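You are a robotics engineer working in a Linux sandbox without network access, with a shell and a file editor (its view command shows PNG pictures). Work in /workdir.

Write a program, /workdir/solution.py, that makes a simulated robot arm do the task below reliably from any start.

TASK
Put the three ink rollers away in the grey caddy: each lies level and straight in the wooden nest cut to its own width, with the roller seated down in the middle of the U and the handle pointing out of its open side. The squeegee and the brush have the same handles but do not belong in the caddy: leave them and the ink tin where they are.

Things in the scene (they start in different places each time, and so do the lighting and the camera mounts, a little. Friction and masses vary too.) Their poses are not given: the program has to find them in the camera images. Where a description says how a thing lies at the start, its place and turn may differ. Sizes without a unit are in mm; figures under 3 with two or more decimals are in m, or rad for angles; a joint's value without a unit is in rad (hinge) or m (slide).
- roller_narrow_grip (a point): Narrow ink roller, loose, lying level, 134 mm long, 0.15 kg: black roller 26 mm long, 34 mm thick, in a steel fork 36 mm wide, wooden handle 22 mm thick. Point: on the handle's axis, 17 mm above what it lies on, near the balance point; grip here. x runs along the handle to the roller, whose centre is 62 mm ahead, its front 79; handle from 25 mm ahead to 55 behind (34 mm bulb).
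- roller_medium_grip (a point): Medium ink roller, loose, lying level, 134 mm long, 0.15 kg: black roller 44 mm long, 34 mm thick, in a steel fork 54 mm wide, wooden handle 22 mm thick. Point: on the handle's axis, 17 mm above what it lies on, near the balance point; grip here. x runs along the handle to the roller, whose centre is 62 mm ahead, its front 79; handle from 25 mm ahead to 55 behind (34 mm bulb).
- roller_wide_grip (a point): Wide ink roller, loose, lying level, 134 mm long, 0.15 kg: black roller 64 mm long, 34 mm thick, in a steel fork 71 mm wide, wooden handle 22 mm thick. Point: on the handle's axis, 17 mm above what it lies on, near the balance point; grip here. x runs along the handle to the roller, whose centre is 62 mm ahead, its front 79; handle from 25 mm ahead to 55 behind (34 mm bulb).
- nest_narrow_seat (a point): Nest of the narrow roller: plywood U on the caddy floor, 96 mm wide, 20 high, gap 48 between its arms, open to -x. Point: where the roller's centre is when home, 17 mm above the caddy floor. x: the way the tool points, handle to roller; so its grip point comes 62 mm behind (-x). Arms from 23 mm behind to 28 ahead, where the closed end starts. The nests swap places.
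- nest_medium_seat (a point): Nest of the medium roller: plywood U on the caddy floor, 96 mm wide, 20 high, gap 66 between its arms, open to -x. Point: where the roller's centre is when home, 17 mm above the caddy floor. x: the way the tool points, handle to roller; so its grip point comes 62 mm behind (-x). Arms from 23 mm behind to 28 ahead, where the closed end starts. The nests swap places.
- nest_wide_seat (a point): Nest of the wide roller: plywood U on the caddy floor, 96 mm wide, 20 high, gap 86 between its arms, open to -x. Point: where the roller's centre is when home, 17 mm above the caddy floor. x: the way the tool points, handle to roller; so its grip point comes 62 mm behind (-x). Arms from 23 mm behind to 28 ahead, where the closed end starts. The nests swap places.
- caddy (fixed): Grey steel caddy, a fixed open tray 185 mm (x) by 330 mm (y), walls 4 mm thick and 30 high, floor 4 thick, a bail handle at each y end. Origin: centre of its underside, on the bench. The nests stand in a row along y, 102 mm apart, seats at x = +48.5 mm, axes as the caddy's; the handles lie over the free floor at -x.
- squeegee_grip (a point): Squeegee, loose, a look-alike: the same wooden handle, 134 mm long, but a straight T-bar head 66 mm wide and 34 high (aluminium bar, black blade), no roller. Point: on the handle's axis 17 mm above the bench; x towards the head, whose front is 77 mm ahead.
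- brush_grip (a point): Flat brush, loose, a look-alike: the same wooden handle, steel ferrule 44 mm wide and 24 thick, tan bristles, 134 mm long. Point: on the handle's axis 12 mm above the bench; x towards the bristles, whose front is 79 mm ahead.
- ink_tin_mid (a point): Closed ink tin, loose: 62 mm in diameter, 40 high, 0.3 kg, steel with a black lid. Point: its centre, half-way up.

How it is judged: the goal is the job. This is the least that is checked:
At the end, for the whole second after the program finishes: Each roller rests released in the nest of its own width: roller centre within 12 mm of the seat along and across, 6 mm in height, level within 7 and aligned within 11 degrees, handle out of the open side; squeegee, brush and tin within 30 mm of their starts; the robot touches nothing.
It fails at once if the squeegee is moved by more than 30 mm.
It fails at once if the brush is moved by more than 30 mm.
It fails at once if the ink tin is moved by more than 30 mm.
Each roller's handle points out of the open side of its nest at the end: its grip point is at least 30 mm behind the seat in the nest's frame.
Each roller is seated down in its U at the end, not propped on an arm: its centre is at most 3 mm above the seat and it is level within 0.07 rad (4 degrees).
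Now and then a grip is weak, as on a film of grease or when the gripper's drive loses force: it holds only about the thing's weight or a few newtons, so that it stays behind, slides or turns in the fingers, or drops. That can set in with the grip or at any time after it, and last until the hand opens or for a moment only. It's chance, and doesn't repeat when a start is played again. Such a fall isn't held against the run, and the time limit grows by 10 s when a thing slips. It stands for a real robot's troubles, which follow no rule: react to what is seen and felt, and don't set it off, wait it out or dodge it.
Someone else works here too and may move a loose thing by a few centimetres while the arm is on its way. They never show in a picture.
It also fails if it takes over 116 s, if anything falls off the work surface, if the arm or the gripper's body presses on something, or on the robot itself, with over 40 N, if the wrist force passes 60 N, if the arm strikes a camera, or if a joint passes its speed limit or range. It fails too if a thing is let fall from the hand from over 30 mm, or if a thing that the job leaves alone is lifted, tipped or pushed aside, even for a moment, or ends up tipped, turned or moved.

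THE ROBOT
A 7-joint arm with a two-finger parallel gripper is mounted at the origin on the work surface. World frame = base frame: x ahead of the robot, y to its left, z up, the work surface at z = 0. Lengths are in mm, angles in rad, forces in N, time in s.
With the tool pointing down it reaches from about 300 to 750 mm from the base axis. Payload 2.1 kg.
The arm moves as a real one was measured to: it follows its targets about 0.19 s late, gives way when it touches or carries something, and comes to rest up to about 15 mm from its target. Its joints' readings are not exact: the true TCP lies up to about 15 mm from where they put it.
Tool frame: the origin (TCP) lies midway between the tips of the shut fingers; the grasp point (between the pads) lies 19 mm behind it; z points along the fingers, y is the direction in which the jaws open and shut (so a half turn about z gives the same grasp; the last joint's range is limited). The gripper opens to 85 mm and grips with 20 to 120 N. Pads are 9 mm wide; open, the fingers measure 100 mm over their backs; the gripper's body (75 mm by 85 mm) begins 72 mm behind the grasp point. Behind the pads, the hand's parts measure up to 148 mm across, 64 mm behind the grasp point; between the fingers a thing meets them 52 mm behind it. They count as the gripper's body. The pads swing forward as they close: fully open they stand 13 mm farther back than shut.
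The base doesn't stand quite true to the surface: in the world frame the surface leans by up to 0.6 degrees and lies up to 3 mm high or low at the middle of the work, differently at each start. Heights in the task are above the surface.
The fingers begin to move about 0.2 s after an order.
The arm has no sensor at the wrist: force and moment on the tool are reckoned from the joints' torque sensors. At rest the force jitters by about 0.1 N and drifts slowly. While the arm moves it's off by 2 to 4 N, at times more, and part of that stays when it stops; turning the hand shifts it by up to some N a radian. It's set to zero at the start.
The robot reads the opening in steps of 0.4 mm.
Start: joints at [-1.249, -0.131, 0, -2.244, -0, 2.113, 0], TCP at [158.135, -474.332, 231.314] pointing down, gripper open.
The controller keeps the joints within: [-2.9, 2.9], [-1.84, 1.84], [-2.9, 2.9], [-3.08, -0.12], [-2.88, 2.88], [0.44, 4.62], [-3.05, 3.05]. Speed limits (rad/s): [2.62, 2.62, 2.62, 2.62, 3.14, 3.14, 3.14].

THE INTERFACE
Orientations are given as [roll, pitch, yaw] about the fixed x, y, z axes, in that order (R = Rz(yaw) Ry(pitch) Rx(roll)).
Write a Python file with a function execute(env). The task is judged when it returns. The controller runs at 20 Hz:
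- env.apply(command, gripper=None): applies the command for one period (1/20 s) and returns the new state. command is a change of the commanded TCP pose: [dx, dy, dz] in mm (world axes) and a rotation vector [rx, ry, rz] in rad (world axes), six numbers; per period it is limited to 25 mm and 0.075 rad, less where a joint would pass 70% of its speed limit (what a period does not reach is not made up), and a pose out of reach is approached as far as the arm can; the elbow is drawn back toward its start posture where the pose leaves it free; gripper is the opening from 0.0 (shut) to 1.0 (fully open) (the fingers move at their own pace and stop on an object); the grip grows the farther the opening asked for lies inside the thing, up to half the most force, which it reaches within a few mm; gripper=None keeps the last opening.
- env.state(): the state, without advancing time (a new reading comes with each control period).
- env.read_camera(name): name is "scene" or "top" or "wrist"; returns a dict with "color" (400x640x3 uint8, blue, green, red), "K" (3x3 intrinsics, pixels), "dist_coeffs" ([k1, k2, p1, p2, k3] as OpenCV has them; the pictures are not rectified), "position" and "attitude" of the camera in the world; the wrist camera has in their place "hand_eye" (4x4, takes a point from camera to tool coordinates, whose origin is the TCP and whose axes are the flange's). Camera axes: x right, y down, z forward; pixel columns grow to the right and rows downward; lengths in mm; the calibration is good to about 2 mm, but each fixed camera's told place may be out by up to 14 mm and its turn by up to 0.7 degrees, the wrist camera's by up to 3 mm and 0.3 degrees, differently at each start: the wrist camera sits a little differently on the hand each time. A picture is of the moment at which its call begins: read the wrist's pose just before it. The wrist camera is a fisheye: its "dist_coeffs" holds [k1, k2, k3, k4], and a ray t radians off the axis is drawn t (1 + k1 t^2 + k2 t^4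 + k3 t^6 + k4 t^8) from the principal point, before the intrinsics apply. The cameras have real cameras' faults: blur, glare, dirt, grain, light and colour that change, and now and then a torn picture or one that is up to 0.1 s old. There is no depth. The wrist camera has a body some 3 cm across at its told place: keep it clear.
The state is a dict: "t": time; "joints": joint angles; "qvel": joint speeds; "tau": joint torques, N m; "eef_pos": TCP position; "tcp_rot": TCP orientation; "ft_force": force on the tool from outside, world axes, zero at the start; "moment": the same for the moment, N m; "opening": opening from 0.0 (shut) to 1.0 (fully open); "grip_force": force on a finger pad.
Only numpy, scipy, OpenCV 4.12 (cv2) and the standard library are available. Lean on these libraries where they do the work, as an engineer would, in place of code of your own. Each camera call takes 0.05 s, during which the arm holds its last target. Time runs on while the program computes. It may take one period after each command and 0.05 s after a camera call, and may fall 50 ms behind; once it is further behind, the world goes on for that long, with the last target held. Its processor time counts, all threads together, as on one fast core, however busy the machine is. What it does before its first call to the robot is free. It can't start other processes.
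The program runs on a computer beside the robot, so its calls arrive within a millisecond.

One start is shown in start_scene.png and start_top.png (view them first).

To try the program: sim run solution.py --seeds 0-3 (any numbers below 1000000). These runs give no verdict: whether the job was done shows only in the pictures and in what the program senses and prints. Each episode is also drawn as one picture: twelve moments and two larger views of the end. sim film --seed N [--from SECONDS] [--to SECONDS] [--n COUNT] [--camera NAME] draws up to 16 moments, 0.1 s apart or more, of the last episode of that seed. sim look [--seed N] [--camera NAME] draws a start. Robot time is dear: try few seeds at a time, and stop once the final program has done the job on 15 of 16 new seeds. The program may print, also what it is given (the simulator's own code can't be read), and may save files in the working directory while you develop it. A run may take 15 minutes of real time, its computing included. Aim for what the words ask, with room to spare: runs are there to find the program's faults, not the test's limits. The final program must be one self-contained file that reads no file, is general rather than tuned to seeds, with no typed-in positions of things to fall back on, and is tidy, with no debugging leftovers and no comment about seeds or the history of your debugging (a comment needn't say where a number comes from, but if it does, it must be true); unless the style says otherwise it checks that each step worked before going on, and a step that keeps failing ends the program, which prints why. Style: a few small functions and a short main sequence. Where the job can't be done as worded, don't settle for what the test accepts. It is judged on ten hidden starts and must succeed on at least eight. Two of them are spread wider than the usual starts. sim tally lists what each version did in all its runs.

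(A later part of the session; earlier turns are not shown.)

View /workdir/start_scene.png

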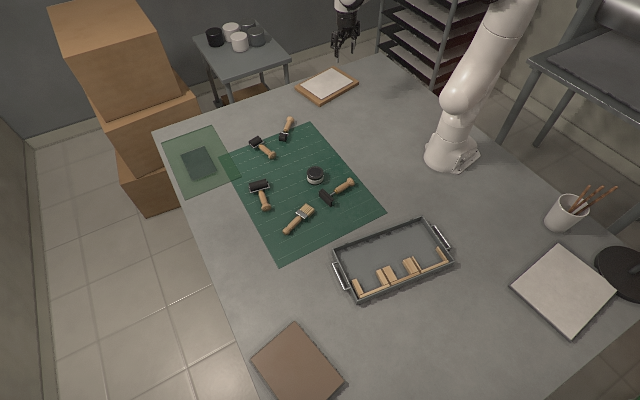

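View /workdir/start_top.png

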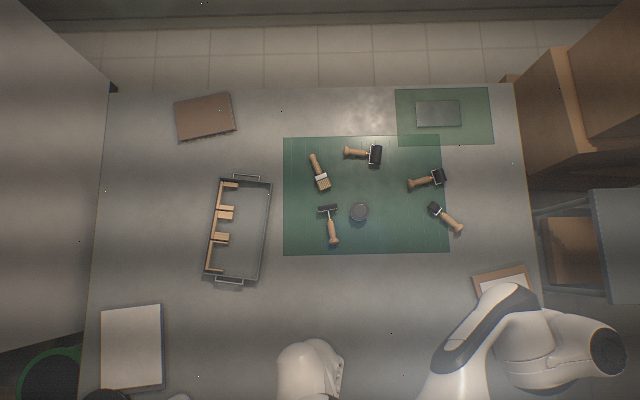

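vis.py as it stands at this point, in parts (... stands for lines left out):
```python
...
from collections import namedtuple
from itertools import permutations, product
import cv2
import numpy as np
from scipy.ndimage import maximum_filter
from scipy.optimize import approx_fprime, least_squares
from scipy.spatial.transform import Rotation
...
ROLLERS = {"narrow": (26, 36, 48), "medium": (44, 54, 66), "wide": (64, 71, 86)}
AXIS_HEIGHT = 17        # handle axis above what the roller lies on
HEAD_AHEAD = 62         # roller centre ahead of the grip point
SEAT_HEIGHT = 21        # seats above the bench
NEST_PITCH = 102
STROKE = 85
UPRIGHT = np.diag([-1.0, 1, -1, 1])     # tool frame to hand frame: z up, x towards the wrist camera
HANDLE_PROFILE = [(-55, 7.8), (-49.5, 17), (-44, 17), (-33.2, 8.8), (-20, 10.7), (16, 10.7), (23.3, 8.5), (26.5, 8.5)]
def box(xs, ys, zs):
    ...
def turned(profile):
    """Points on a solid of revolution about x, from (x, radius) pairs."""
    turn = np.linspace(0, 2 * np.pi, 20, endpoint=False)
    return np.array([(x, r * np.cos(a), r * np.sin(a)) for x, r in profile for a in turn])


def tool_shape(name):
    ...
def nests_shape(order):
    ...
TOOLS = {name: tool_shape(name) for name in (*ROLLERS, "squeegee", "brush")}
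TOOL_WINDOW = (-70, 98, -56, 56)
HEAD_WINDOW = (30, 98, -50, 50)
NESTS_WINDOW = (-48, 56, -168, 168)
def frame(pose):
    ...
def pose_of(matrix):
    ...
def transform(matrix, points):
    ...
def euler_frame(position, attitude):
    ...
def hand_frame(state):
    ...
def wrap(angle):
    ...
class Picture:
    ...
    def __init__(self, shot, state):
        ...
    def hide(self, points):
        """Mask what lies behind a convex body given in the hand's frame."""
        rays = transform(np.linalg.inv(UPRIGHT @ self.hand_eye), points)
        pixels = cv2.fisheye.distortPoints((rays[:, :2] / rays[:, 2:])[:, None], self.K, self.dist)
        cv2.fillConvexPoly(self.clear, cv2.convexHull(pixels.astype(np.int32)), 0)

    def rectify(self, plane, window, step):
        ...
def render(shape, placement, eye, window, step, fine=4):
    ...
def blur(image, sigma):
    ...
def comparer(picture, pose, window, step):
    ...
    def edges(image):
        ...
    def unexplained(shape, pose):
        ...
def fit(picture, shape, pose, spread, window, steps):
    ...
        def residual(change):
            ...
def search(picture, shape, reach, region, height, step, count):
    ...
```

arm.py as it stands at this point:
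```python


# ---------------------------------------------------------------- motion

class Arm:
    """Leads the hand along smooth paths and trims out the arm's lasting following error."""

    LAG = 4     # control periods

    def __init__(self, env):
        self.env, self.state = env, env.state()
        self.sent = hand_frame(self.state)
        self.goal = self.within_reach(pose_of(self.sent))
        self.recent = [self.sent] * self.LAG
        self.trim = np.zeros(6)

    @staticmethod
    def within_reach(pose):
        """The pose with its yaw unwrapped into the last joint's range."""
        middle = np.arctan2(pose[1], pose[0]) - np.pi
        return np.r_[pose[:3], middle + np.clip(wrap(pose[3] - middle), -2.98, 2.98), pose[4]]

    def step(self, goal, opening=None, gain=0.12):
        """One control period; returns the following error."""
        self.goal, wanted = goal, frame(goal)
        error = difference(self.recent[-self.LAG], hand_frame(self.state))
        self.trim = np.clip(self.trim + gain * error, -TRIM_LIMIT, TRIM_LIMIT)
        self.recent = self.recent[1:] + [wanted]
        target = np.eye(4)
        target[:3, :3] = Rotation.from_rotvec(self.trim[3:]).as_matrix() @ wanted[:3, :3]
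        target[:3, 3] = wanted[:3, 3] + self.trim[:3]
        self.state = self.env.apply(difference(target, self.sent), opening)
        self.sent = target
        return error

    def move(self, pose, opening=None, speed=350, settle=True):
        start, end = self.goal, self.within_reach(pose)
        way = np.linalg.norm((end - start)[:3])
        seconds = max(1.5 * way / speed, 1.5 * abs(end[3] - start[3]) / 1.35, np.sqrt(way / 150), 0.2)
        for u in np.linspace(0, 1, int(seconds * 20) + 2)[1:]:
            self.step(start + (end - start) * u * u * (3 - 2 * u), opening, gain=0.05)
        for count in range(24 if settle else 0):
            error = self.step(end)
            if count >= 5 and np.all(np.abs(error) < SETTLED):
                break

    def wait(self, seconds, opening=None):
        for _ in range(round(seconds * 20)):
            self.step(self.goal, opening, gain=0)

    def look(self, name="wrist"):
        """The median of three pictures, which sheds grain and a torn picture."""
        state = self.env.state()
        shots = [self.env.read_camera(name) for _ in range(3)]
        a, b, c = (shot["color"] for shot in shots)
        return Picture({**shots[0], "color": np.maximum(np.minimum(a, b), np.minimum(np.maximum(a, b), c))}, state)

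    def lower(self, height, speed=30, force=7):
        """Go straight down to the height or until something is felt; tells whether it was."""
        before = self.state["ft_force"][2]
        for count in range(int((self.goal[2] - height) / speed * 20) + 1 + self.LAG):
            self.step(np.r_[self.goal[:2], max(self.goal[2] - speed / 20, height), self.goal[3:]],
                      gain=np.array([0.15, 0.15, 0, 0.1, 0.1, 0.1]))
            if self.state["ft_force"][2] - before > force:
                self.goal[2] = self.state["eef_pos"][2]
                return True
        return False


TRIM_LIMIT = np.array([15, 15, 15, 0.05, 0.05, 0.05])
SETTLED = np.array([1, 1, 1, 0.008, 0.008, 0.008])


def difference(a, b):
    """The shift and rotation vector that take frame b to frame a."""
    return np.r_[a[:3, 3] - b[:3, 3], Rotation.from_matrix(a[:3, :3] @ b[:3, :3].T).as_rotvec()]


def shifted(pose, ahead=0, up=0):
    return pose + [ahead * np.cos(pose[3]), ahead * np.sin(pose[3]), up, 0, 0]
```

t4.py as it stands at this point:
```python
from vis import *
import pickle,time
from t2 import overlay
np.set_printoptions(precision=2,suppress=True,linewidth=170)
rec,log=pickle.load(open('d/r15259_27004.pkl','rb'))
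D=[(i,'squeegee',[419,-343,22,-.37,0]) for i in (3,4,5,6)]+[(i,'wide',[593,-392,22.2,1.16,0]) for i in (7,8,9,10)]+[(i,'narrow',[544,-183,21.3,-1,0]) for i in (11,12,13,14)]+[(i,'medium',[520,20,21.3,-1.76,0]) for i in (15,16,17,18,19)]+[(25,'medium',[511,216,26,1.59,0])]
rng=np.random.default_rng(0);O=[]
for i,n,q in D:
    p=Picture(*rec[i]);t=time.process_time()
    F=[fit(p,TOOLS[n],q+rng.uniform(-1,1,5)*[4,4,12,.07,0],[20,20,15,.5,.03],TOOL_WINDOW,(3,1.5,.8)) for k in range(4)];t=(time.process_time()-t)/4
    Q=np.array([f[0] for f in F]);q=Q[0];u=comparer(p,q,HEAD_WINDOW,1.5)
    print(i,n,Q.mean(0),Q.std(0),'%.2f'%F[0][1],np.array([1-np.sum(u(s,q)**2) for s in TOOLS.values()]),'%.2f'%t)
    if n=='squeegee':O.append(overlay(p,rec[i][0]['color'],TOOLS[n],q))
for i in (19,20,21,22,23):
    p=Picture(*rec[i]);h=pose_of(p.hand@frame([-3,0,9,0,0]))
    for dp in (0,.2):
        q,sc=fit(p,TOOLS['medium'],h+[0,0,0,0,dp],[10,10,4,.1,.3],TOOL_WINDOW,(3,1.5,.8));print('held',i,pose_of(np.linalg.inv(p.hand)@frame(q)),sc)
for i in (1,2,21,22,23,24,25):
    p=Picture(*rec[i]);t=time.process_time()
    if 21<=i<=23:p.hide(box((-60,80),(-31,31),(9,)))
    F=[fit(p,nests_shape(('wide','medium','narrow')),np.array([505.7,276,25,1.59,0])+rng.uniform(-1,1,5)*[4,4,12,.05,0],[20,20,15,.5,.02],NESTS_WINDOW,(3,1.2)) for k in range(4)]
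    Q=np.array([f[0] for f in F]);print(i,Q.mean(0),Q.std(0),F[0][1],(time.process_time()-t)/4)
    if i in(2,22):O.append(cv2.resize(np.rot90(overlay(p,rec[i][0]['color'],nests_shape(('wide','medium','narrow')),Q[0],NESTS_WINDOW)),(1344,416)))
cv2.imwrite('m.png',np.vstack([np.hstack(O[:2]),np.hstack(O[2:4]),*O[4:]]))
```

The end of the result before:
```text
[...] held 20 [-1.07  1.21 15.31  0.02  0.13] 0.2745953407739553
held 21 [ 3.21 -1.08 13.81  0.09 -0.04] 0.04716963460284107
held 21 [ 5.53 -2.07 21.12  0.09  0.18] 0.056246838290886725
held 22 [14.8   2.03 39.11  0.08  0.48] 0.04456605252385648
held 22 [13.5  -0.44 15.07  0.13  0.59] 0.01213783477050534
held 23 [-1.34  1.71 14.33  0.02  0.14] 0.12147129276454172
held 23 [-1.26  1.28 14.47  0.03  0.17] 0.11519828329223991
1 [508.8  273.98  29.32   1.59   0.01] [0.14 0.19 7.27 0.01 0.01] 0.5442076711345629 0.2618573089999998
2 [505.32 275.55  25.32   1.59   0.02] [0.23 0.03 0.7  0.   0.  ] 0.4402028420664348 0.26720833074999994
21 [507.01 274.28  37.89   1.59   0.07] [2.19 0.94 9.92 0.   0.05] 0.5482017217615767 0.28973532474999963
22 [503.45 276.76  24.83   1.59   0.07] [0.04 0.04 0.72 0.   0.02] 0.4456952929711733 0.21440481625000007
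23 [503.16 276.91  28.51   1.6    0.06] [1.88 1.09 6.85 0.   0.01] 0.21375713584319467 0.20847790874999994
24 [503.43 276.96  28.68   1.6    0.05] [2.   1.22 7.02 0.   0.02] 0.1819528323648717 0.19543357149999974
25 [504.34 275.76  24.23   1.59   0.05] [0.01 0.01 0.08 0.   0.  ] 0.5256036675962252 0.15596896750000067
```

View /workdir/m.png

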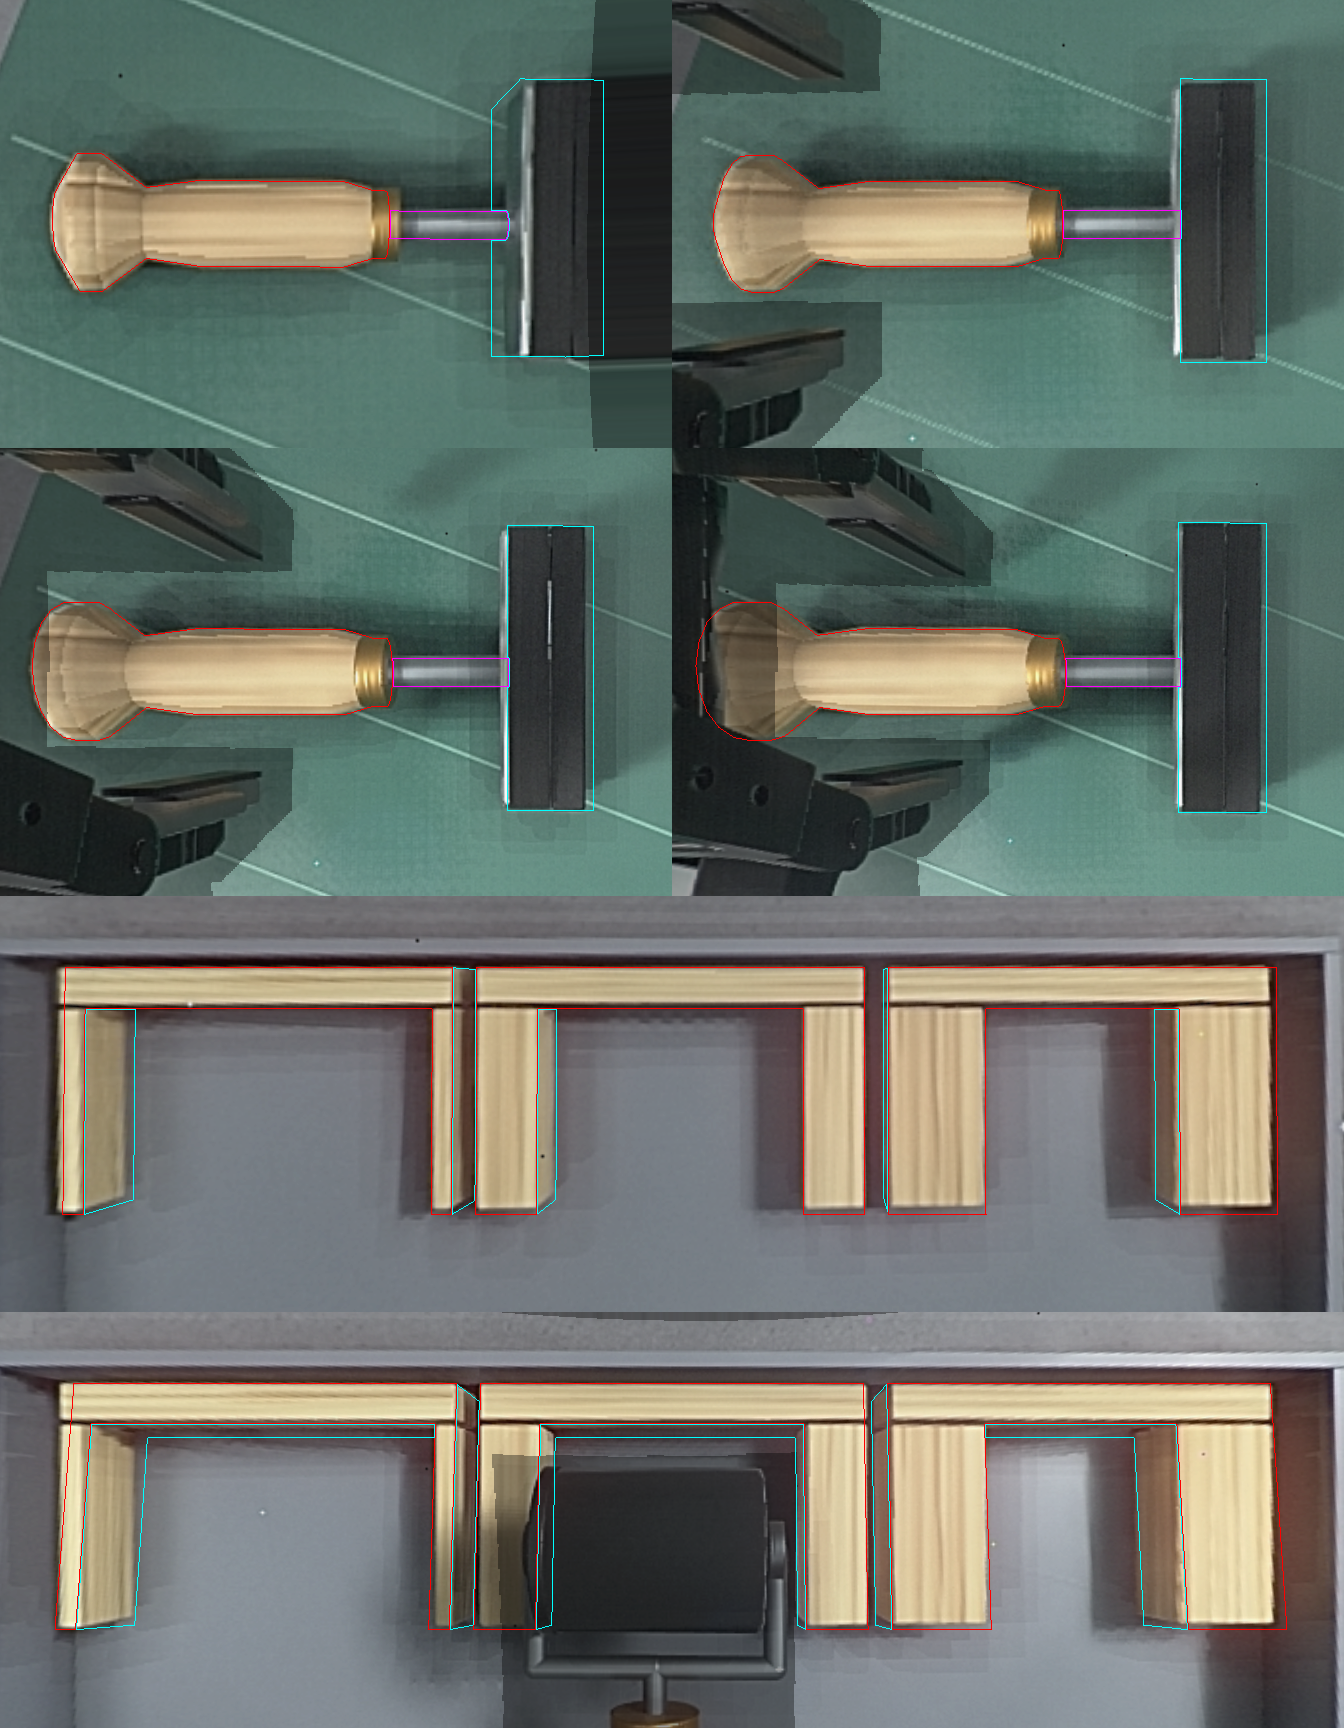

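```bash
cd /workdir; cat > solution.py <<'E'
"""Put the three ink rollers away in the caddy's nests.  Lengths in mm, angles in rad.

The top camera says roughly where things are; the wrist camera measures them, by drawing
their 3-D outlines over a rectified picture and fitting the pose.  A pose is
[x, y, z, yaw, pitch, roll].  The hand's frame has z up and x towards the wrist camera, and
rollers are gripped head that way, so a held roller and its nest show in the same picture.
"""
from collections import deque, namedtuple
from itertools import permutations, product

import cv2
import numpy as np
from scipy.ndimage import maximum_filter
from scipy.optimize import approx_fprime, least_squares
from scipy.spatial.transform import Rotation

cv2.setNumThreads(1)

ROLLER_LENGTH = {"narrow": 26, "medium": 44, "wide": 64}
NEST_GAP = {"narrow": 48, "medium": 66, "wide": 86}
NEST_OFFSETS = (-102, 0, 102)
AXIS_HEIGHT = 17            # handle axis above what the roller lies on
SEAT_HEIGHT = 21            # seats above the bench
HEAD_AHEAD = 62             # roller centre ahead of the grip point
HANDLE_PROFILE = [(-55, 7.8), (-49.5, 17), (-44, 17), (-33.2, 8.8), (-20, 10.7), (16, 10.7), (23.3, 8.5), (26.5, 8.5)]

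UPRIGHT = np.diag([-1.0, 1, -1, 1])     # tool frame <-> hand frame
STROKE = 85
OPEN, SHUT, EMPTY = 0.5, 0.0, 0.1       # openings: round a handle, gripping, nothing left between the pads
GRIP_DEPTH = 11                         # fingertips below the handle's axis
CARRY_HEIGHT = 85                       # fingertips above the seats
ATTEMPTS = 12

# Windows are (x0, x1, y0, y1).
WORK_AREA = (120, 820, -640, 640)
TOOL_WINDOW = (-68, 94, -48, 48)
HANDLE_WINDOW = (-68, 34, -27, 27)
HEAD_WINDOW = (30, 96, -48, 48)
NESTS_WINDOW = (-36, 54, -165, 165)

Caddy = namedtuple("Caddy", "pose order")       # the middle seat, and the nests' names from -y to +y


class Setback(Exception):
    """A step did not work; the hint, if any, is a pose near which the roller now lies."""

    def __init__(self, reason, hint=None):
        super().__init__(reason)
        self.hint = hint


# ---------------------------------------------------------------- geometry

def make_pose(x=0.0, y=0.0, z=0.0, yaw=0.0, pitch=0.0):
    return np.array([x, y, z, yaw, pitch, 0.0])


def frame(pose):
    matrix = np.eye(4)
    matrix[:3, :3] = Rotation.from_euler("ZYX", pose[3:]).as_matrix()
    matrix[:3, 3] = pose[:3]
    return matrix


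def pose_of(matrix):
    return np.r_[matrix[:3, 3], Rotation.from_matrix(matrix[:3, :3]).as_euler("ZYX")]


def compose(base, pose):
    return pose_of(frame(base) @ frame(pose))


def relative(base, pose):
    return pose_of(np.linalg.inv(frame(base)) @ frame(pose))


def level(pose, ahead=0, up=0):
    """The pose without its tilt, shifted ahead and up."""
    return compose(make_pose(*pose[:4]), make_pose(ahead, 0, up))


def hand_pose(state):
    return pose_of(frame(np.r_[state["eef_pos"], state["tcp_rot"][::-1]]) @ UPRIGHT)


def transform(matrix, points):
    return points @ matrix[:3, :3].T + matrix[:3, 3]


def wrap(angle):
    return (angle + np.pi) % (2 * np.pi) - np.pi


# ---------------------------------------------------------------- shapes: (material, convex part) in drawing order

def box(xs, ys, zs=(0,)):
    return np.array(list(product(xs, ys, zs)), float)


def turned(profile):
    """Points on a solid of revolution about x, from (x, radius) pairs."""
    turn = np.linspace(0, 2 * np.pi, 20, endpoint=False)
    return np.array([(x, r * np.cos(a), r * np.sin(a)) for x, r in profile for a in turn])


def tool_shape(name):
    """A tool about its grip point; materials: 0 wood, 1 black, 2 steel."""
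    handle = [(0, turned(HANDLE_PROFILE[a:b])) for a, b in ((0, 4), (3, 7), (6, 8))]
    if name == "brush":
        return [(0, turned([(-55, 4), (-46, 12), (22, 11)])), (0, box((40, 79), (-22, 22), (-9, 9))),
                (2, box((22, 39), (-22, 22), (-11, 11)))]
    if name == "squeegee":
        return [(1, box((58, 76), (-33, 33), (-17, 17))), (2, turned([(26, 3.5), (57, 3.5)]))] + handle
    half = ROLLER_LENGTH[name] / 2
    drum = turned([(-half - 0.5, 17), (half + 0.5, 17)])[:, [1, 0, 2]] + [HEAD_AHEAD, 0, 0]
    fork = [box((36.5, 64), (side * (half + 1.5), side * (half + 4))) for side in (-1, 1)]
    fork += [box((36.5, 39), (-half - 4, half + 4)), box((26, 37), (-1.7, 1.7))]
    return [(2, rod) for rod in fork] + [(1, drum)] + handle


def nests_shape(order):
    """The row of nests about its middle seat; materials: 0 tops, 1 sides."""
    blocks = []
    for y, name in zip(NEST_OFFSETS, order):
        half = NEST_GAP[name] / 2
        blocks += [((-22, 28), (y - 48, y - half)), ((-22, 28), (y + half, y + 48)), ((29, 38), (y - 48, y + 48))]
    return [(1, box(*block, (-17, 3))) for block in blocks] + [(0, box(*block, (3,))) for block in blocks]


TOOLS = {name: tool_shape(name) for name in (*ROLLER_LENGTH, "squeegee", "brush")}


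# ---------------------------------------------------------------- vision

class Picture:
    """A camera picture as two features, woodiness and brightness, with the fingers masked out."""

    def __init__(self, shot, state):
        self.K, self.dist, self.hand_eye = shot["K"], shot["dist_coeffs"], shot.get("hand_eye")
        self.hand = hand_pose(state)
        blue, green, red = cv2.split(shot["color"].astype(np.float32))
        self.features = cv2.merge([red - blue, 75 * np.log(green + 10)])
        self.clear = np.ones_like(blue)
        if self.hand_eye is None:
            self.camera = frame(np.r_[shot["position"], shot["attitude"][::-1]])
            return
        self.camera = frame(self.hand) @ UPRIGHT @ self.hand_eye
        gap = state["opening"] * STROKE / 2 - 3
        for side in (-1, 1):
            self.hide(np.vstack([box((-55, 8), (side * gap, side * (gap + 14)), (0, 14)),
                                 box((-55, -8), (side * (gap + 30),))]))
            self.hide(box((-150, -12), (side * (gap + 12), side * 300)))
        self.hide(box((-150, -55), (-100, 100)))

    def hide(self, points):
        """Mask what lies behind a convex body given in the hand's frame."""
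        rays = transform(np.linalg.inv(UPRIGHT @ self.hand_eye), points)
        pixels = cv2.fisheye.distortPoints((rays[:, :2] / rays[:, 2:])[:, None], self.K, self.dist)
        cv2.fillConvexPoly(self.clear, cv2.convexHull(pixels.astype(np.int32)), 0)

    def rectify(self, plane, window, step):
        """Features and mask on a grid over a window of the plane's frame."""
        grid = np.array([[step, 0, window[0] + step / 2], [0, step, window[2] + step / 2], [0, 0, 0], [0, 0, 1]])
        to_grid = np.linalg.inv((np.linalg.inv(self.camera) @ plane @ grid)[:3])
        lens = cv2 if self.hand_eye is None else cv2.fisheye
        maps = lens.initUndistortRectifyMap(self.K, self.dist, to_grid, np.eye(3), grid_size(window, step), cv2.CV_32FC1)
        return (cv2.remap(self.features, *maps, cv2.INTER_LINEAR, borderMode=cv2.BORDER_REPLICATE),
                cv2.remap(self.clear, *maps, cv2.INTER_NEAREST))


def grid_size(window, step):
    return round((window[1] - window[0]) / step), round((window[3] - window[2]) / step)


def blur(image, sigma):
    return cv2.GaussianBlur(image, (0, 0), sigma)


def render(shape, placement, eye, window, step, fine=4):
    """How much each material covers each cell of a grid in the plane z = 0, seen from the eye."""
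    width, height = grid_size(window, step)
    canvas = np.zeros((height * fine, width * fine, 3), np.uint8)
    for material, points in shape:
        rays = transform(placement, points) - eye
        spots = (eye[:2] - rays[:, :2] * eye[2] / rays[:, 2:] - window[::2]) * fine / step - 0.5
        hull = cv2.convexHull(np.rint(spots * 16).astype(np.int32))
        cv2.fillConvexPoly(canvas, hull, [255 * (material == m) for m in range(3)], shift=4)
    return cv2.resize(canvas, (width, height), interpolation=cv2.INTER_AREA).astype(np.float32) / 255


class Patch:
    """The edges in a window about a pose, to be compared with drawn shapes."""

    def __init__(self, picture, pose, window, step):
        plane = frame(level(pose))
        self.to_plane = np.linalg.inv(plane)
        self.view = ((self.to_plane @ picture.camera)[:3, 3], window, step)
        features, clear = picture.rectify(plane, window, step)
        self.clear = clear[..., None]
        self.used = np.flatnonzero(clear)
        self.weights = [1 / (blur(clear, sigma)[..., None] + 1e-6) for sigma in (1, 3)]
        self.seen = self.edges(features)
        self.seen /= np.linalg.norm(self.seen) + 1e-6

    def edges(self, image):
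        image = image * self.clear
        band = blur(image, 1) * self.weights[0] - blur(image, 3) * self.weights[1]
        return band.reshape(-1, image.shape[2])[self.used]

    def unexplained(self, shape, pose):
        """What is left of the edges when the shape is drawn in the colours that suit best."""
        drawn = self.edges(render(shape, self.to_plane @ frame(pose), *self.view))
        colours = np.linalg.solve(drawn.T @ drawn + 1e-3 * np.eye(3), drawn.T @ self.seen)
        return (self.seen - drawn @ colours).ravel()

    def score(self, shape, pose):
        """The share of the edges that the shape explains."""
        return float(np.sum(self.seen ** 2) - np.sum(self.unexplained(shape, pose) ** 2))


def fit(picture, shape, guess, spread, window, steps):
    """Refine, on ever finer grids, a pose that is known to about the spread."""
    pose = guess
    for step in steps:
        patch = Patch(picture, pose, window, step)
        units = step * np.diag([1, 1, 1, 0.02, 0.1, 0.1])
        units[2, :3] = step * (picture.camera[:3, 3] - pose[:3]) / 50       # along the line of sight

        def residual(change):
            trial = pose + change @ units
            return np.r_[12 * patch.unexplained(shape, trial), (trial - guess) / spread]

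        best = least_squares(residual, np.zeros(6), lambda change: approx_fprime(change, residual, 0.6),
                             x_scale=4, max_nfev=6, ftol=1e-3)
        pose = pose + best.x @ units
    return pose


def search(picture, shape, area, height, count, step=3):
    """The level poses in an area of the bench where the woodiness best resembles the shape's."""
    features, clear = picture.rectify(frame(make_pose(z=height)), area, step)
    wood = features[..., 0] * clear
    wood -= blur(wood, 25 / step) * clear / (blur(clear, 25 / step) + 1e-6)
    margin = int((max(np.abs(points).max() for material, points in shape if material == 0) + 15) / step)
    wood, half = np.pad(wood, margin), (margin + 0.5) * step
    yaws = np.linspace(-np.pi, np.pi, 48, endpoint=False)
    scores = []
    for yaw in yaws:
        drawn = render(shape, frame(make_pose(yaw=yaw)), np.array([0, 0, 1e5]), (-half, half) * 2, step)[..., 0]
        scores.append(cv2.matchTemplate(wood, drawn - blur(drawn, 10 / step), cv2.TM_CCORR))
    best, turn = np.max(scores, axis=0), np.argmax(scores, axis=0)
    peaks = np.argwhere((best == maximum_filter(best, 40 // step)) & (best > 0.3 * best.max()))
    return [make_pose(area[0] + (col + 0.5) * step, area[2] + (row + 0.5) * step, height, yaws[turn[row, col]])
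            for row, col in sorted(peaks, key=lambda peak: -best[tuple(peak)])[:count]]


def around(pose, reach):
    return pose[0] - reach, pose[0] + reach, pose[1] - reach, pose[1] + reach


def handle_score(picture, pose):
    return Patch(picture, pose, HANDLE_WINDOW, 2).score(TOOLS["medium"], pose)


def head_scores(picture, pose):
    patch = Patch(picture, pose, HEAD_WINDOW, 1.5)
    return {name: patch.score(shape, pose) for name, shape in TOOLS.items()}


def find_handles(picture, area, height, count):
    """Poses of what looks like a tool's handle in the area."""
    poses = [fit(picture, TOOLS["medium"], pose, (20, 20, 4, 0.3, 0.02, 0.02), HANDLE_WINDOW, (3, 2))
             for pose in search(picture, TOOLS["medium"], area, height, count)]
    return [pose for pose in poses if handle_score(picture, pose) > 0.35]


def find_nests(picture, area, heights, steps):
    """The caddy that fits best, trying several heights and every order of the nests."""
    any_row = nests_shape(["medium"] * 3)
    rows = {order: nests_shape(order) for order in permutations(NEST_GAP)}
    found = []
    for height in heights:
        for pose in search(picture, any_row, area, height + 3, 1, step=4):
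            pose = fit(picture, any_row, level(pose, up=-3), (20, 20, 1, 0.3, 0.005, 0.005), NESTS_WINDOW, (4,))
            patch = Patch(picture, pose, NESTS_WINDOW, 3)
            order = max(rows, key=lambda order: patch.score(rows[order], pose))
            pose = fit(picture, rows[order], pose, (20, 20, 10, 0.3, 0.005, 0.02), NESTS_WINDOW, steps)
            found.append((Patch(picture, pose, NESTS_WINDOW, steps[-1]).score(rows[order], pose), Caddy(pose, order)))
    score, caddy = max(found, key=lambda item: item[0], default=(0, None))
    print("  DBG nests", [(round(s, 2), c.pose, c.order) for s, c in found])
    if score < 0.25:
        raise Setback("the nests are not to be seen")
    return caddy


def refit_nests(picture, caddy):
    spread = (10, 10, 4, 0.05, 0.005, 0.02)
    return caddy._replace(pose=fit(picture, nests_shape(caddy.order), caddy.pose, spread, NESTS_WINDOW, (2.5, 1.2)))


def home_pose(caddy, name):
    """The pose of a roller's grip point when it is seated."""
    return compose(caddy.pose, make_pose(-HEAD_AHEAD, NEST_OFFSETS[caddy.order.index(name)]))


def is_home(picture, caddy, name):
    """Whether a handle lies such that its roller is in the middle of the nest, clear of the arms."""
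    home = home_pose(caddy, name)
    pose = fit(picture, TOOLS[name], home, (10, 10, 4, 0.2, 0.02, 0.02), HANDLE_WINDOW, (3, 1.5, 1))
    x, y, z, yaw = compose(relative(home, pose), make_pose(HEAD_AHEAD))[:4]
    print("  DBG home", name, np.array([x - HEAD_AHEAD, y, z, yaw]), round(handle_score(picture, pose), 2))
    return handle_score(picture, pose) > 0.35 and abs(x - HEAD_AHEAD) < 8 and abs(y) < 5 and abs(z) < 7 and abs(yaw) < 0.1


def held_pose(picture, name, before):
    """The roller's pose in the hand, allowing for its having slid or turned since before."""
    shape = TOOLS[name]
    patch = Patch(picture, compose(picture.hand, before), TOOL_WINDOW, 1.5)
    trials = [make_pose(x, *before[1:4], pitch) for x, pitch in product(range(-30, 31, 3), np.arange(-1, 1.1, 0.2))]
    guess = max([before] + trials, key=lambda held: patch.score(shape, compose(picture.hand, held)))
    pose = fit(picture, shape, compose(picture.hand, guess), (3, 3, 1.5, 0.02, 0.1, 0.03), TOOL_WINDOW, (1.5, 0.8))
    print("  DBG held", guess, relative(picture.hand, pose), round(patch.score(shape, pose), 2))
    return relative(picture.hand, pose)


# ---------------------------------------------------------------- motion

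class Arm:
    """Leads the hand along smooth paths and trims out the error that joint friction leaves."""

    def __init__(self, env):
        self.env, self.state = env, env.state()
        self.goal = self.reachable(hand_pose(self.state))
        self.sent = deque([self.goal] * 8, maxlen=8)        # the arm follows about the mean of these
        self.trim = np.zeros(6)
        self.holding = False

    @staticmethod
    def reachable(pose):
        """The pose with its yaw unwrapped into the last joint's range."""
        middle = np.arctan2(pose[1], pose[0]) - np.pi
        return np.r_[pose[:3], middle + np.clip(wrap(pose[3] - middle), -2.98, 2.98), pose[4:]]

    def step(self, goal, opening=None, gain=0.4):
        """One control period."""
        shortfall = np.mean(list(self.sent)[:-1], axis=0) - hand_pose(self.state)
        shortfall[3] = wrap(shortfall[3])
        self.trim += gain * (shortfall - self.trim)
        self.goal, target = goal, goal + self.trim
        turn = Rotation.from_euler("ZYX", target[3:]) * Rotation.from_euler("ZYX", self.sent[-1][3:]).inv()
        self.state = self.env.apply(np.r_[(target - self.sent[-1])[:3], turn.as_rotvec()], opening)
        self.sent.append(target)
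        if self.holding and self.state["opening"] < EMPTY:
            raise Setback("the roller slipped out of the hand", hand_pose(self.state))

    def move(self, pose, opening=None):
        start, way = self.goal, self.reachable(pose) - self.goal
        distance = np.linalg.norm(way[:3])
        seconds = max(distance / 250, np.sqrt(distance / 150), np.linalg.norm(way[3:]) / 0.9, 0.2)
        for u in np.linspace(0, 1, int(seconds * 20) + 2)[1:]:
            self.step(start + way * u * u * (3 - 2 * u), opening, gain=0.15)

    def rise(self, height):
        """Go straight up, if the hand is below the height."""
        if self.goal[2] < height:
            self.move(np.r_[self.goal[:2], height, self.goal[3:]])

    def lower(self, height, speed=35):
        """Go straight down to the height or until something is felt; tells whether it was."""
        forces = deque([self.state["ft_force"][2]], maxlen=20)
        for _ in range(int((self.goal[2] - height) / speed * 20) + 7):
            self.step(np.r_[self.goal[:2], max(self.goal[2] - speed / 20, height), self.goal[3:]])
            if self.state["ft_force"][2] - np.median(forces) > 6:
                self.goal[2] = self.state["eef_pos"][2]
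                self.wait(0.1)
                return True
            forces.append(self.state["ft_force"][2])
        return False

    def wait(self, seconds, opening=None):
        for _ in range(round(seconds * 20)):
            self.step(self.goal, opening, gain=0)

    def look(self, name="wrist"):
        """Come to rest and take the median of three pictures, which sheds grain and a torn one."""
        for count in range(20):
            before = hand_pose(self.state)
            self.step(self.goal, gain=0.4 if count < 4 else 0)
            if count > 4 and np.abs(transform(frame(relative(before, hand_pose(self.state))), box((0, 70), (0,))) - box((0, 70), (0,))).max() < 0.15:
                break
        shot = self.env.read_camera(name)
        state = self.env.state()
        a, b, c = shot["color"], self.env.read_camera(name)["color"], self.env.read_camera(name)["color"]
        return Picture({**shot, "color": np.maximum(np.minimum(a, b), np.minimum(np.maximum(a, b), c))}, state)


# ---------------------------------------------------------------- the job

def view_caddy(arm, caddy):
    arm.move(level(caddy.pose, -HEAD_AHEAD - 10, 125), OPEN)
    return arm.look()


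def roller_hints(overview, shift):
    """Rough poses of the tools in the top picture, the likeliest rollers first."""
    def likeness(pose):
        scores = head_scores(overview, pose)
        print("  DBG top", pose, round(handle_score(overview, pose), 2), np.array(list(scores.values())))
        return max(scores[name] for name in ROLLER_LENGTH) - max(scores["squeegee"], scores["brush"])

    poses = sorted(find_handles(overview, WORK_AREA, AXIS_HEIGHT, 14), key=likeness, reverse=True)
    return [np.r_[pose[:2], AXIS_HEIGHT, pose[3], 0, 0] + shift for pose in poses]


def sight_roller(picture, hint, wanted):
    """Name and pose of the wanted roller nearest the hint."""
    poses = find_handles(picture, around(hint, 160), hint[2], 6)
    for pose in sorted(poses, key=lambda pose: np.linalg.norm((pose - hint)[:2])):
        scores = head_scores(picture, pose)
        name = max(scores, key=scores.get)
        pose = fit(picture, TOOLS[name], pose, (20, 20, 10, 0.3, 0.03, 0.05), TOOL_WINDOW, (2, 1))
        scores = head_scores(picture, pose)
        print("  DBG sight", name, pose, round(handle_score(picture, pose), 2), np.array(list(scores.values())))
        if name in wanted and name == max(scores, key=scores.get):
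            return name, pose
    raise Setback("no loose roller is to be seen here")


def approach(arm, hint, wanted):
    """Bring the open hand to just above a roller that lies near the hint."""
    arm.move(level(hint, -25, 165), OPEN)
    name, pose = sight_roller(arm.look(), hint, wanted)
    for _ in range(3):
        arm.move(level(pose, up=55))
        expected = pose
        name, pose = sight_roller(arm.look(), expected, wanted)
        change = relative(level(expected), pose)
        if np.linalg.norm(change[:2]) < 12 and abs(change[3]) < 0.15:
            return name, pose
    raise Setback("the roller does not stay put", pose)


def pick(arm, name, pose, height):
    """Grip the roller and lift it to the height; returns its pose in the hand."""
    arm.move(np.r_[pose[:2], arm.goal[2], pose[3], 0, 0])
    arm.move(level(pose, up=30))
    if arm.lower(pose[2] - GRIP_DEPTH):
        if arm.goal[2] > pose[2] - 5:
            raise Setback("the fingers met something on the way down", pose)
        arm.move(level(arm.goal, up=4))
    picture = arm.look()
    pose = fit(picture, TOOLS[name], pose, (10, 10, 2, 0.2, 0.02, 0.05), TOOL_WINDOW, (2, 1))
    held = relative(picture.hand, pose)
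    print("  DBG pregrip", arm.state["t"], held, round(handle_score(picture, pose), 2))
    if handle_score(picture, pose) < 0.3 or np.abs(held[:2]).max() > 8:
        raise Setback("the roller is no longer between the fingers", pose)
    arm.wait(0.6, SHUT)
    print("  DBG grip", arm.state["opening"] * 85, arm.state["grip_force"])
    if not EMPTY < arm.state["opening"] < 0.33 or arm.state["grip_force"] < 20:
        raise Setback("the grip is not firm on the handle", pose)
    arm.holding = True
    arm.rise(height)
    return held_pose(arm.look(), name, make_pose(held[0], 0, held[2]))


def hand_over_nest(caddy, name, held):
    """The hand's pose that seats the held roller, tilted to level it if it has turned in the grip."""
    home = level(home_pose(caddy, name))
    tilt = np.clip(-held[4], -0.6, 0.6) if abs(held[4]) > 0.12 else 0
    hand = make_pose(yaw=home[3] - held[3], pitch=tilt)
    head = make_pose(HEAD_AHEAD)
    hand[:3] = (compose(home, head) - compose(compose(hand, held), head))[:3]
    return hand


def place(arm, name, held, caddy):
    """Carry the roller over its nest, lower it until it rests, and let go."""
    hand = hand_over_nest(caddy, name, held)
    arm.move(np.r_[hand[:2], arm.goal[2], hand[3:]])
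    for _ in range(3):
        arm.move(hand + make_pose(z=50))
        picture = arm.look()
        held = held_pose(picture, name, held)
        for _, part in TOOLS[name]:
            picture.hide(transform(frame(held), part * [1.05, 1.15, 1]))
        seen = refit_nests(picture, caddy)
        hand = hand_over_nest(seen, name, held)
        arm.move(np.r_[hand[:2], arm.goal[2], hand[3:]])
        touched = arm.lower(hand[2] - 20, speed=30)
        print("  DBG place", arm.state["t"], seen.pose - caddy.pose, touched, relative(hand, hand_pose(arm.state)))
        if touched and arm.goal[2] < hand[2] + 8:
            break
    let_go(arm, caddy)


def let_go(arm, caddy):
    arm.holding = False
    arm.wait(0.5, OPEN)
    arm.rise(caddy.pose[2] + 55)


def execute(env):
    arm = Arm(env)
    parked = arm.goal
    overview = arm.look("top")
    rough = find_nests(overview, WORK_AREA, [SEAT_HEIGHT], (3, 2))
    rough.pose[2] = SEAT_HEIGHT
    caddy = find_nests(view_caddy(arm, rough), around(rough.pose, 230), SEAT_HEIGHT + np.array([-12, 0, 12]), (3, 1.2))
    shift = make_pose(*(caddy.pose - rough.pose)[:3])
    hints, loose = roller_hints(overview, shift), set(ROLLER_LENGTH)
    for _ in range(ATTEMPTS):
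        if not hints:
            arm.rise(parked[2])
            arm.move(parked)
            hints = roller_hints(arm.look("top"), shift)
        if not hints:
            break
        try:
            name, pose = approach(arm, hints.pop(0), loose)
            place(arm, name, pick(arm, name, pose, caddy.pose[2] + CARRY_HEIGHT), caddy)
            picture = view_caddy(arm, caddy)
            caddy = refit_nests(picture, caddy)
            loose = {roller for roller in ROLLER_LENGTH if not is_home(picture, caddy, roller)}
            if name in loose:
                raise Setback(f"the {name} roller is not seated", home_pose(caddy, name))
            print(f"{arm.state['t']:.1f} s: the {name} roller is seated")
        except Setback as setback:
            print(f"{arm.state['t']:.1f} s: {setback}")
            let_go(arm, caddy)
            arm.rise(caddy.pose[2] + CARRY_HEIGHT)
            if setback.hint is not None:
                hints.insert(0, make_pose(*setback.hint[:2], AXIS_HEIGHT + shift[2], setback.hint[3]))
        if not loose:
            print("All three rollers are in their nests.")
            return
    print("Giving up; not put away:", ", ".join(sorted(loose)))
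E
cat > t5.py <<'E'
from solution import *
import pickle,time
np.set_printoptions(precision=2,suppress=True,linewidth=170)
rec,log=pickle.load(open('d/r15259_27004.pkl','rb'))
P=lambda i:Picture(*rec[i])
t=time.process_time()
def T():
    global t;print('   time %.2f'%(time.process_time()-t));t=time.process_time()
rough=find_nests(P(0),WORK_AREA,[21],(3,2));T()
for i in (1,25,2): caddy=find_nests(P(i),around(rough.pose,230),[9,21,33],(3,1.2));T()
roller_hints(P(0),0);T()
for i in range(3,19):
    p=P(i);h=level(p.hand,25);h[2]=21;print(i)
    try:sight_roller(p,h,set(ROLLER_LENGTH))
    except Setback as e:print(e)
    T()
held=make_pose(-1,0,8)
for i in (19,20,21,22,23):
    p=P(i);held=held_pose(p,'medium',held);T()
    if i>20:
        for _, part in TOOLS['medium']: p.hide(transform(frame(held), part * [1.05, 1.15, 1]))
        print(refit_nests(p,caddy));T()
p=P(25);caddy=refit_nests(p,caddy);print([is_home(p,caddy,n) for n in ROLLER_LENGTH]);T()
sight_roller(p,home_pose(caddy,'medium'),set(ROLLER_LENGTH))
for k in range(1,9):
    print('look',k);p=Picture({**rec[0][0],'color':cv2.imread(f'pics/look_{k}.png')},rec[0][1]);find_nests(p,WORK_AREA,[21],(3,2));roller_hints(p,0)
E
OMP_NUM_THREADS=1 OPENBLAS_NUM_THREADS=1 python3 t5.py
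```

```text
  DBG nests [(0.63, array([484.46, 300.56,  18.82,   1.58,   0.  ,   0.01]), ('wide', 'medium', 'narrow'))]
   time 0.22
  DBG nests [(0.6, array([508.53, 273.56,  23.58,   1.58,   0.  ,   0.  ]), ('wide', 'medium', 'narrow')), (0.61, array([508.97, 273.47,  25.46,   1.58,   0.  ,   0.01]), ('wide', 'medium', 'narrow')), (0.6, array([508.76, 273.48,  24.96,   1.58,   0.  ,   0.01]), ('wide', 'medium', 'narrow'))]
   time 0.47
  DBG nests [(0.55, array([503.89, 275.54,  22.27,   1.59,   0.  ,   0.  ]), ('wide', 'medium', 'narrow')), (0.57, array([504.55, 275.82,  21.73,   1.59,   0.  ,   0.  ]), ('wide', 'medium', 'narrow')), (0.53, array([503.84, 275.58,  25.31,   1.6 ,   0.  ,   0.  ]), ('wide', 'medium', 'narrow'))]
   time 0.42
  DBG nests [(0.48, array([504.93, 275.12,  22.78,   1.59,   0.  ,   0.01]), ('wide', 'medium', 'narrow')), (0.51, array([505.26, 275.03,  24.41,   1.59,   0.  ,   0.01]), ('wide', 'medium', 'narrow')), (0.52, array([505.5 , 275.84,  26.37,   1.59,   0.  ,   0.  ]), ('wide', 'medium', 'narrow'))]
   time 0.49
  DBG top [ 527.32 -156.23   17.23   -1.01    0.      0.  ] 0.83 [0.51 0.16 0.13 0.02 0.05]
  DBG top [ 583.27 -357.39   16.89    1.16    0.      0.  ] 0.79 [0.15 0.18 0.44 0.03 0.18]
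  DBG top [ 409.31 -314.4    16.08   -0.37    0.     -0.  ] 0.72 [0.01 0.01 0.07 0.12 0.01]
  DBG top [498.95  43.74  17.03  -1.76   0.    -0.  ] 0.78 [0.1  0.55 0.18 0.02 0.19]
  DBG top [ 677.79 -148.81   16.08   -0.23    0.01    0.  ] 0.35 [0. 0. 0. 0. 0.]
  DBG top [ 648.33 -141.98   15.67    2.92   -0.      0.  ] 0.41 [0.08 0.42 0.05 0.01 0.58]
  DBG top [ 382.94 -304.35   16.76    2.8     0.     -0.  ] 0.4 [0.01 0.01 0.01 0.01 0.  ]
  DBG top [ 571.9  -384.11   16.74   -1.97    0.01    0.  ] 0.36 [0.   0.01 0.01 0.   0.  ]
   time 0.47
3
  DBG sight squeegee [ 420.03 -344.52   20.32   -0.37    0.02    0.  ] 0.73 [0.01 0.02 0.04 0.18 0.  ]
  DBG sight narrow [ 539.53 -183.56   16.62   -0.98    0.03    0.01] 0.62 [0.63 0.31 0.28 0.02 0.12]
   time 0.28
4
  DBG sight squeegee [ 421.99 -343.84   24.84   -0.36    0.01    0.03] 0.68 [0.02 0.01 0.06 0.65 0.  ]
no loose roller is to be seen here
   time 0.23
5
  DBG sight squeegee [ 421.31 -341.93   23.07   -0.36    0.03    0.  ] 0.65 [0.02 0.   0.06 0.66 0.  ]
no loose roller is to be seen here
   time 0.25
6
  DBG sight squeegee [ 421.55 -341.18   23.24   -0.36    0.03    0.01] 0.67 [0.02 0.   0.07 0.69 0.  ]
no loose roller is to be seen here
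   time 0.22
7
  DBG sight wide [ 592.53 -396.95   22.71    1.17    0.01    0.01] 0.8 [0.16 0.28 0.65 0.06 0.16]
   time 0.24
8
  DBG sight wide [ 591.6  -393.31   21.35    1.16    0.02    0.01] 0.79 [0.16 0.3  0.69 0.06 0.18]
   time 0.20
9
  DBG sight wide [ 593.35 -392.64   22.56    1.17    0.02    0.01] 0.79 [0.13 0.25 0.66 0.04 0.18]
   time 0.15
10
  DBG sight wide [ 593.53 -391.63   21.61    1.17    0.02   -0.  ] 0.73 [0.13 0.24 0.63 0.04 0.19]
   time 0.16
11
  DBG sight narrow [ 546.38 -185.33   23.52   -1.      0.      0.03] 0.71 [0.52 0.24 0.16 0.   0.14]
   time 0.24
12
  DBG sight narrow [ 543.74 -182.79   20.17   -1.      0.01    0.02] 0.64 [0.46 0.14 0.1  0.   0.11]
   time 0.25
13
  DBG sight narrow [ 543.11 -181.42   20.04   -1.      0.01    0.04] 0.65 [0.41 0.13 0.1  0.   0.14]
   time 0.24
14
  DBG sight narrow [ 543.76 -180.96   21.89   -1.      0.02    0.02] 0.67 [0.5  0.18 0.14 0.01 0.17]
   time 0.27
15
  DBG sight medium [523.63  17.76  23.39  -1.77   0.01  -0.02] 0.65 [0.24 0.61 0.22 0.01 0.32]
   time 0.23
16
  DBG sight medium [520.8   19.11  21.83  -1.76  -0.02  -0.03] 0.62 [0.18 0.48 0.18 0.01 0.29]
   time 0.26
17
  DBG sight medium [519.55  20.66  21.66  -1.76  -0.01  -0.04] 0.62 [0.13 0.47 0.18 0.02 0.22]
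   time 0.25
18
  DBG sight medium [519.79  21.35  23.4   -1.75   0.    -0.02] 0.66 [0.11 0.47 0.17 0.02 0.2 ]
   time 0.23
  DBG held [-3.   0.   8.   0.   0.2  0. ] [-1.96  1.44  9.76  0.01  0.04 -0.01] 0.47
   time 0.31
  DBG held [0.   1.44 9.76 0.01 0.2  0.  ] [-0.35  1.83 11.4   0.02  0.17  0.02] 0.35
   time 0.26
  DBG held [ 3.    1.83 11.4   0.02 -0.2   0.  ] [ 3.59  0.08 13.89  0.03 -0.2   0.01] 0.17
   time 0.30
Caddy(pose=array([504.67, 274.58,  25.21,   1.59,   0.  ,  -0.  ]), order=('wide', 'medium', 'narrow'))
   time 0.09
  DBG held [15.    0.08 13.89  0.03 -0.4   0.  ] [14.62 -0.61 14.03  0.03 -0.33  0.  ] 0.15
   time 0.27
Caddy(pose=array([503.5 , 276.34,  24.01,   1.59,   0.  ,  -0.  ]), order=('wide', 'medium', 'narrow'))
   time 0.11
  DBG held [12.   -0.61 14.03  0.03 -0.6   0.  ] [11.32 -0.65 14.07  0.03 -0.58  0.01] 0.13
   time 0.29
Caddy(pose=array([503.47, 276.77,  27.08,   1.6 ,   0.  ,   0.01]), order=('wide', 'medium', 'narrow'))
   time 0.08
  DBG home narrow [ 1.37  1.3  -0.23  0.07] 0.02
  DBG home medium [-1.68 -4.46 -0.43  0.01] 0.66
  DBG home wide [ 2.52  1.03 -0.14  0.01] 0.03
[False, np.True_, False]
   time 0.27
  DBG sight medium [510.81 212.76  25.45   1.6    0.01   0.01] 0.64 [0.02 0.09 0.02 0.01 0.04]
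look 1
  DBG nests [(0.62, array([484.43, 300.52,  18.99,   1.58,   0.  ,   0.01]), ('wide', 'medium', 'narrow'))]
  DBG top [ 527.14 -156.3    17.14   -1.01    0.      0.  ] 0.83 [0.5  0.16 0.13 0.02 0.05]
  DBG top [ 583.26 -357.39   16.89    1.16    0.      0.  ] 0.79 [0.15 0.18 0.44 0.03 0.18]
  DBG top [ 409.32 -314.36   16.1    -0.37    0.      0.  ] 0.72 [0.01 0.01 0.06 0.12 0.01]
  DBG top [498.98  43.77  17.05  -1.76   0.     0.  ] 0.78 [0.1  0.54 0.18 0.02 0.18]
  DBG top [ 677.8  -148.81   16.06   -0.23    0.01    0.  ] 0.35 [0. 0. 0. 0. 0.]
  DBG top [ 648.2  -141.81   15.75    2.93    0.      0.  ] 0.4 [0.08 0.42 0.06 0.01 0.56]
  DBG top [ 383.27 -304.44   16.68    2.81    0.     -0.  ] 0.4 [0.01 0.01 0.01 0.01 0.  ]
  DBG top [ 571.89 -384.19   16.74   -1.97    0.01    0.  ] 0.36 [0.   0.01 0.01 0.   0.  ]
look 2
  DBG nests [(0.65, array([536.63, 307.86,  23.57,   1.45,   0.  ,  -0.  ]), ('medium', 'wide', 'narrow'))]
  DBG top [618.84 -71.98  16.27  -2.4    0.     0.  ] 0.77 [0.05 0.05 0.18 0.04 0.03]
  DBG top [455.68 -30.07  16.33  -1.64   0.    -0.  ] 0.72 [0.14 0.44 0.28 0.   0.13]
  DBG top [ 544.58 -202.55   16.74   -0.78    0.      0.  ] 0.72 [0.16 0.08 0.06 0.01 0.02]
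  DBG top [ 631.57 -327.57   15.62    3.08    0.      0.  ] 0.4 [0.06 0.22 0.05 0.   0.27]
  DBG top [333.9  -17.68  15.76   0.28  -0.     0.  ] 0.59 [0.03 0.01 0.03 0.21 0.  ]
look 3
  DBG nests [(0.65, array([605.9 , 184.33,  29.51,   1.27,   0.  ,  -0.  ]), ('wide', 'narrow', 'medium'))]
  DBG top [ 504.6  -277.88   16.82    0.51   -0.      0.  ] 0.76 [0.14 0.2  0.45 0.02 0.28]
  DBG top [618.48 -89.12  16.95  -0.4    0.    -0.  ] 0.74 [0.03 0.38 0.12 0.03 0.15]
  DBG top [ 491.02 -100.77   16.09   -2.14    0.     -0.  ] 0.72 [0.42 0.23 0.18 0.01 0.1 ]
  DBG top [766.24 -44.22  17.62   0.26  -0.    -0.  ] 0.58 [0.04 0.05 0.16 0.24 0.01]
  DBG top [ 344.02 -192.37   14.78    2.68    0.     -0.  ] 0.47 [0.07 0.25 0.07 0.01 0.35]
  DBG top [ 371.83 -205.49   15.51   -0.41   -0.      0.  ] 0.38 [0.01 0.   0.   0.   0.  ]
look 4
  DBG nests [(0.77, array([599.29, 166.86,  16.7 ,   1.53,   0.  ,   0.02]), ('narrow', 'wide', 'medium'))]
  DBG top [ 385.77 -337.18   15.86    2.74    0.     -0.  ] 0.71 [0.22 0.29 0.53 0.01 0.21]
  DBG top [ 399.55 -145.1    15.91   -0.66    0.      0.  ] 0.7 [0.15 0.35 0.23 0.02 0.27]
  DBG top [452.76 -50.2   16.44  -0.02   0.     0.  ] 0.74 [0.02 0.01 0.02 0.06 0.  ]
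  DBG top [ 593.35 -227.21   16.15   -1.78   -0.      0.  ] 0.72 [0.17 0.05 0.04 0.03 0.03]
  DBG top [424.91 -49.38  16.69  -3.14  -0.     0.  ] 0.37 [0.   0.   0.01 0.   0.  ]
look 5
  DBG nests [(0.72, array([555.17, 246.54,  28.65,   1.75,   0.  ,  -0.  ]), ('wide', 'narrow', 'medium'))]
  DBG top [659.15  -6.96  16.88   1.07   0.     0.  ] 0.72 [0.09 0.38 0.14 0.02 0.07]
  DBG top [ 655.8  -112.98   17.18    0.53    0.      0.  ] 0.77 [0.03 0.03 0.05 0.35 0.01]
  DBG top [ 552.39 -191.41   15.86    2.73   -0.      0.  ] 0.75 [0.38 0.12 0.12 0.01 0.11]
  DBG top [ 385.48 -255.34   16.79    0.97    0.      0.  ] 0.71 [0.16 0.28 0.53 0.03 0.25]
  DBG top [ 578.63 -202.62   16.58   -0.39    0.     -0.  ] 0.35 [0.02 0.02 0.02 0.   0.  ]
  DBG top [446.83 -17.77  15.09   3.01   0.     0.  ] 0.47 [0.06 0.37 0.03 0.   0.45]
  DBG top [477.88 -21.84  15.94  -0.12  -0.    -0.  ] 0.38 [0.02 0.02 0.   0.01 0.  ]
  DBG top [ 369.37 -279.15   16.54   -2.15    0.      0.  ] 0.36 [0.02 0.01 0.01 0.   0.02]
  DBG top [ 283.85 -563.95   17.35   -1.26    0.      0.  ] 0.37 [0.02 0.   0.   0.   0.01]
look 6
  DBG nests [(0.57, array([425.7 , 381.39,  30.26,   1.46,   0.  ,  -0.  ]), ('wide', 'medium', 'narrow'))]
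  DBG top [ 401.62 -105.4    16.84    0.27   -0.      0.  ] 0.76 [0.01 0.01 0.04 0.09 0.01]
  DBG top [552.92 -83.37  17.4   -1.85   0.01   0.  ] 0.72 [0.39 0.07 0.09 0.01 0.04]
  DBG top [700.34 -66.3   16.37   2.97  -0.     0.  ] 0.63 [0.06 0.14 0.26 0.02 0.23]
  DBG top [ 375.05 -112.25   17.61   -2.87   -0.     -0.  ] 0.36 [0.02 0.01 0.01 0.01 0.  ]
  DBG top [ 616.28 -192.29   18.34   -1.62    0.      0.  ] 0.72 [0.05 0.27 0.11 0.01 0.14]
  DBG top [ 618.15 -164.39   17.88    1.5     0.     -0.  ] 0.37 [0.   0.01 0.   0.   0.01]
look 7
  DBG nests [(0.67, array([604.05, 194.91,  29.82,   1.27,   0.  ,  -0.  ]), ('medium', 'wide', 'narrow'))]
  DBG top [ 435.3  -181.37   16.69   -0.9     0.      0.  ] 0.72 [0.07 0.12 0.39 0.01 0.14]
  DBG top [ 547.63 -370.37   16.23   -2.62    0.01   -0.  ] 0.73 [0.28 0.15 0.11 0.01 0.06]
  DBG top [ 372.58 -345.22   16.83    0.06   -0.      0.  ] 0.74 [0.04 0.03 0.11 0.35 0.01]
  DBG top [556.46 -86.35  15.8   -2.03   0.     0.  ] 0.68 [0.14 0.39 0.2  0.01 0.08]
  DBG top [ 630.75 -222.69   15.08   -2.99    0.     -0.  ] 0.42 [0.17 0.2  0.1  0.03 0.25]
  DBG top [ 659.66 -218.38   16.      0.15    0.      0.  ] 0.35 [0.   0.   0.   0.01 0.  ]
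look 8
  DBG nests [(0.62, array([438.62, 389.64,  31.24,   1.7 ,   0.  ,  -0.01]), ('narrow', 'wide', 'medium'))]
  DBG top [ 629.2  -225.12   16.33   -1.8     0.01    0.  ] 0.75 [0.13 0.18 0.46 0.01 0.21]
  DBG top [ 499.2  -216.58   16.23    2.69    0.      0.  ] 0.77 [0.04 0.56 0.15 0.02 0.3 ]
  DBG top [453.87  62.61  16.95  -1.22   0.    -0.  ] 0.77 [0.42 0.16 0.12 0.02 0.08]
  DBG top [592.08  22.91  16.98  -0.03   0.     0.  ] 0.76 [0.02 0.01 0.1  0.29 0.02]
  DBG top [ 525.52 -229.28   16.79   -0.44   -0.      0.  ] 0.35 [0. 0. 0. 0. 0.]
  DBG top [443.67  89.63  16.94   1.96  -0.    -0.  ] 0.35 [0.01 0.01 0.01 0.   0.05]
```

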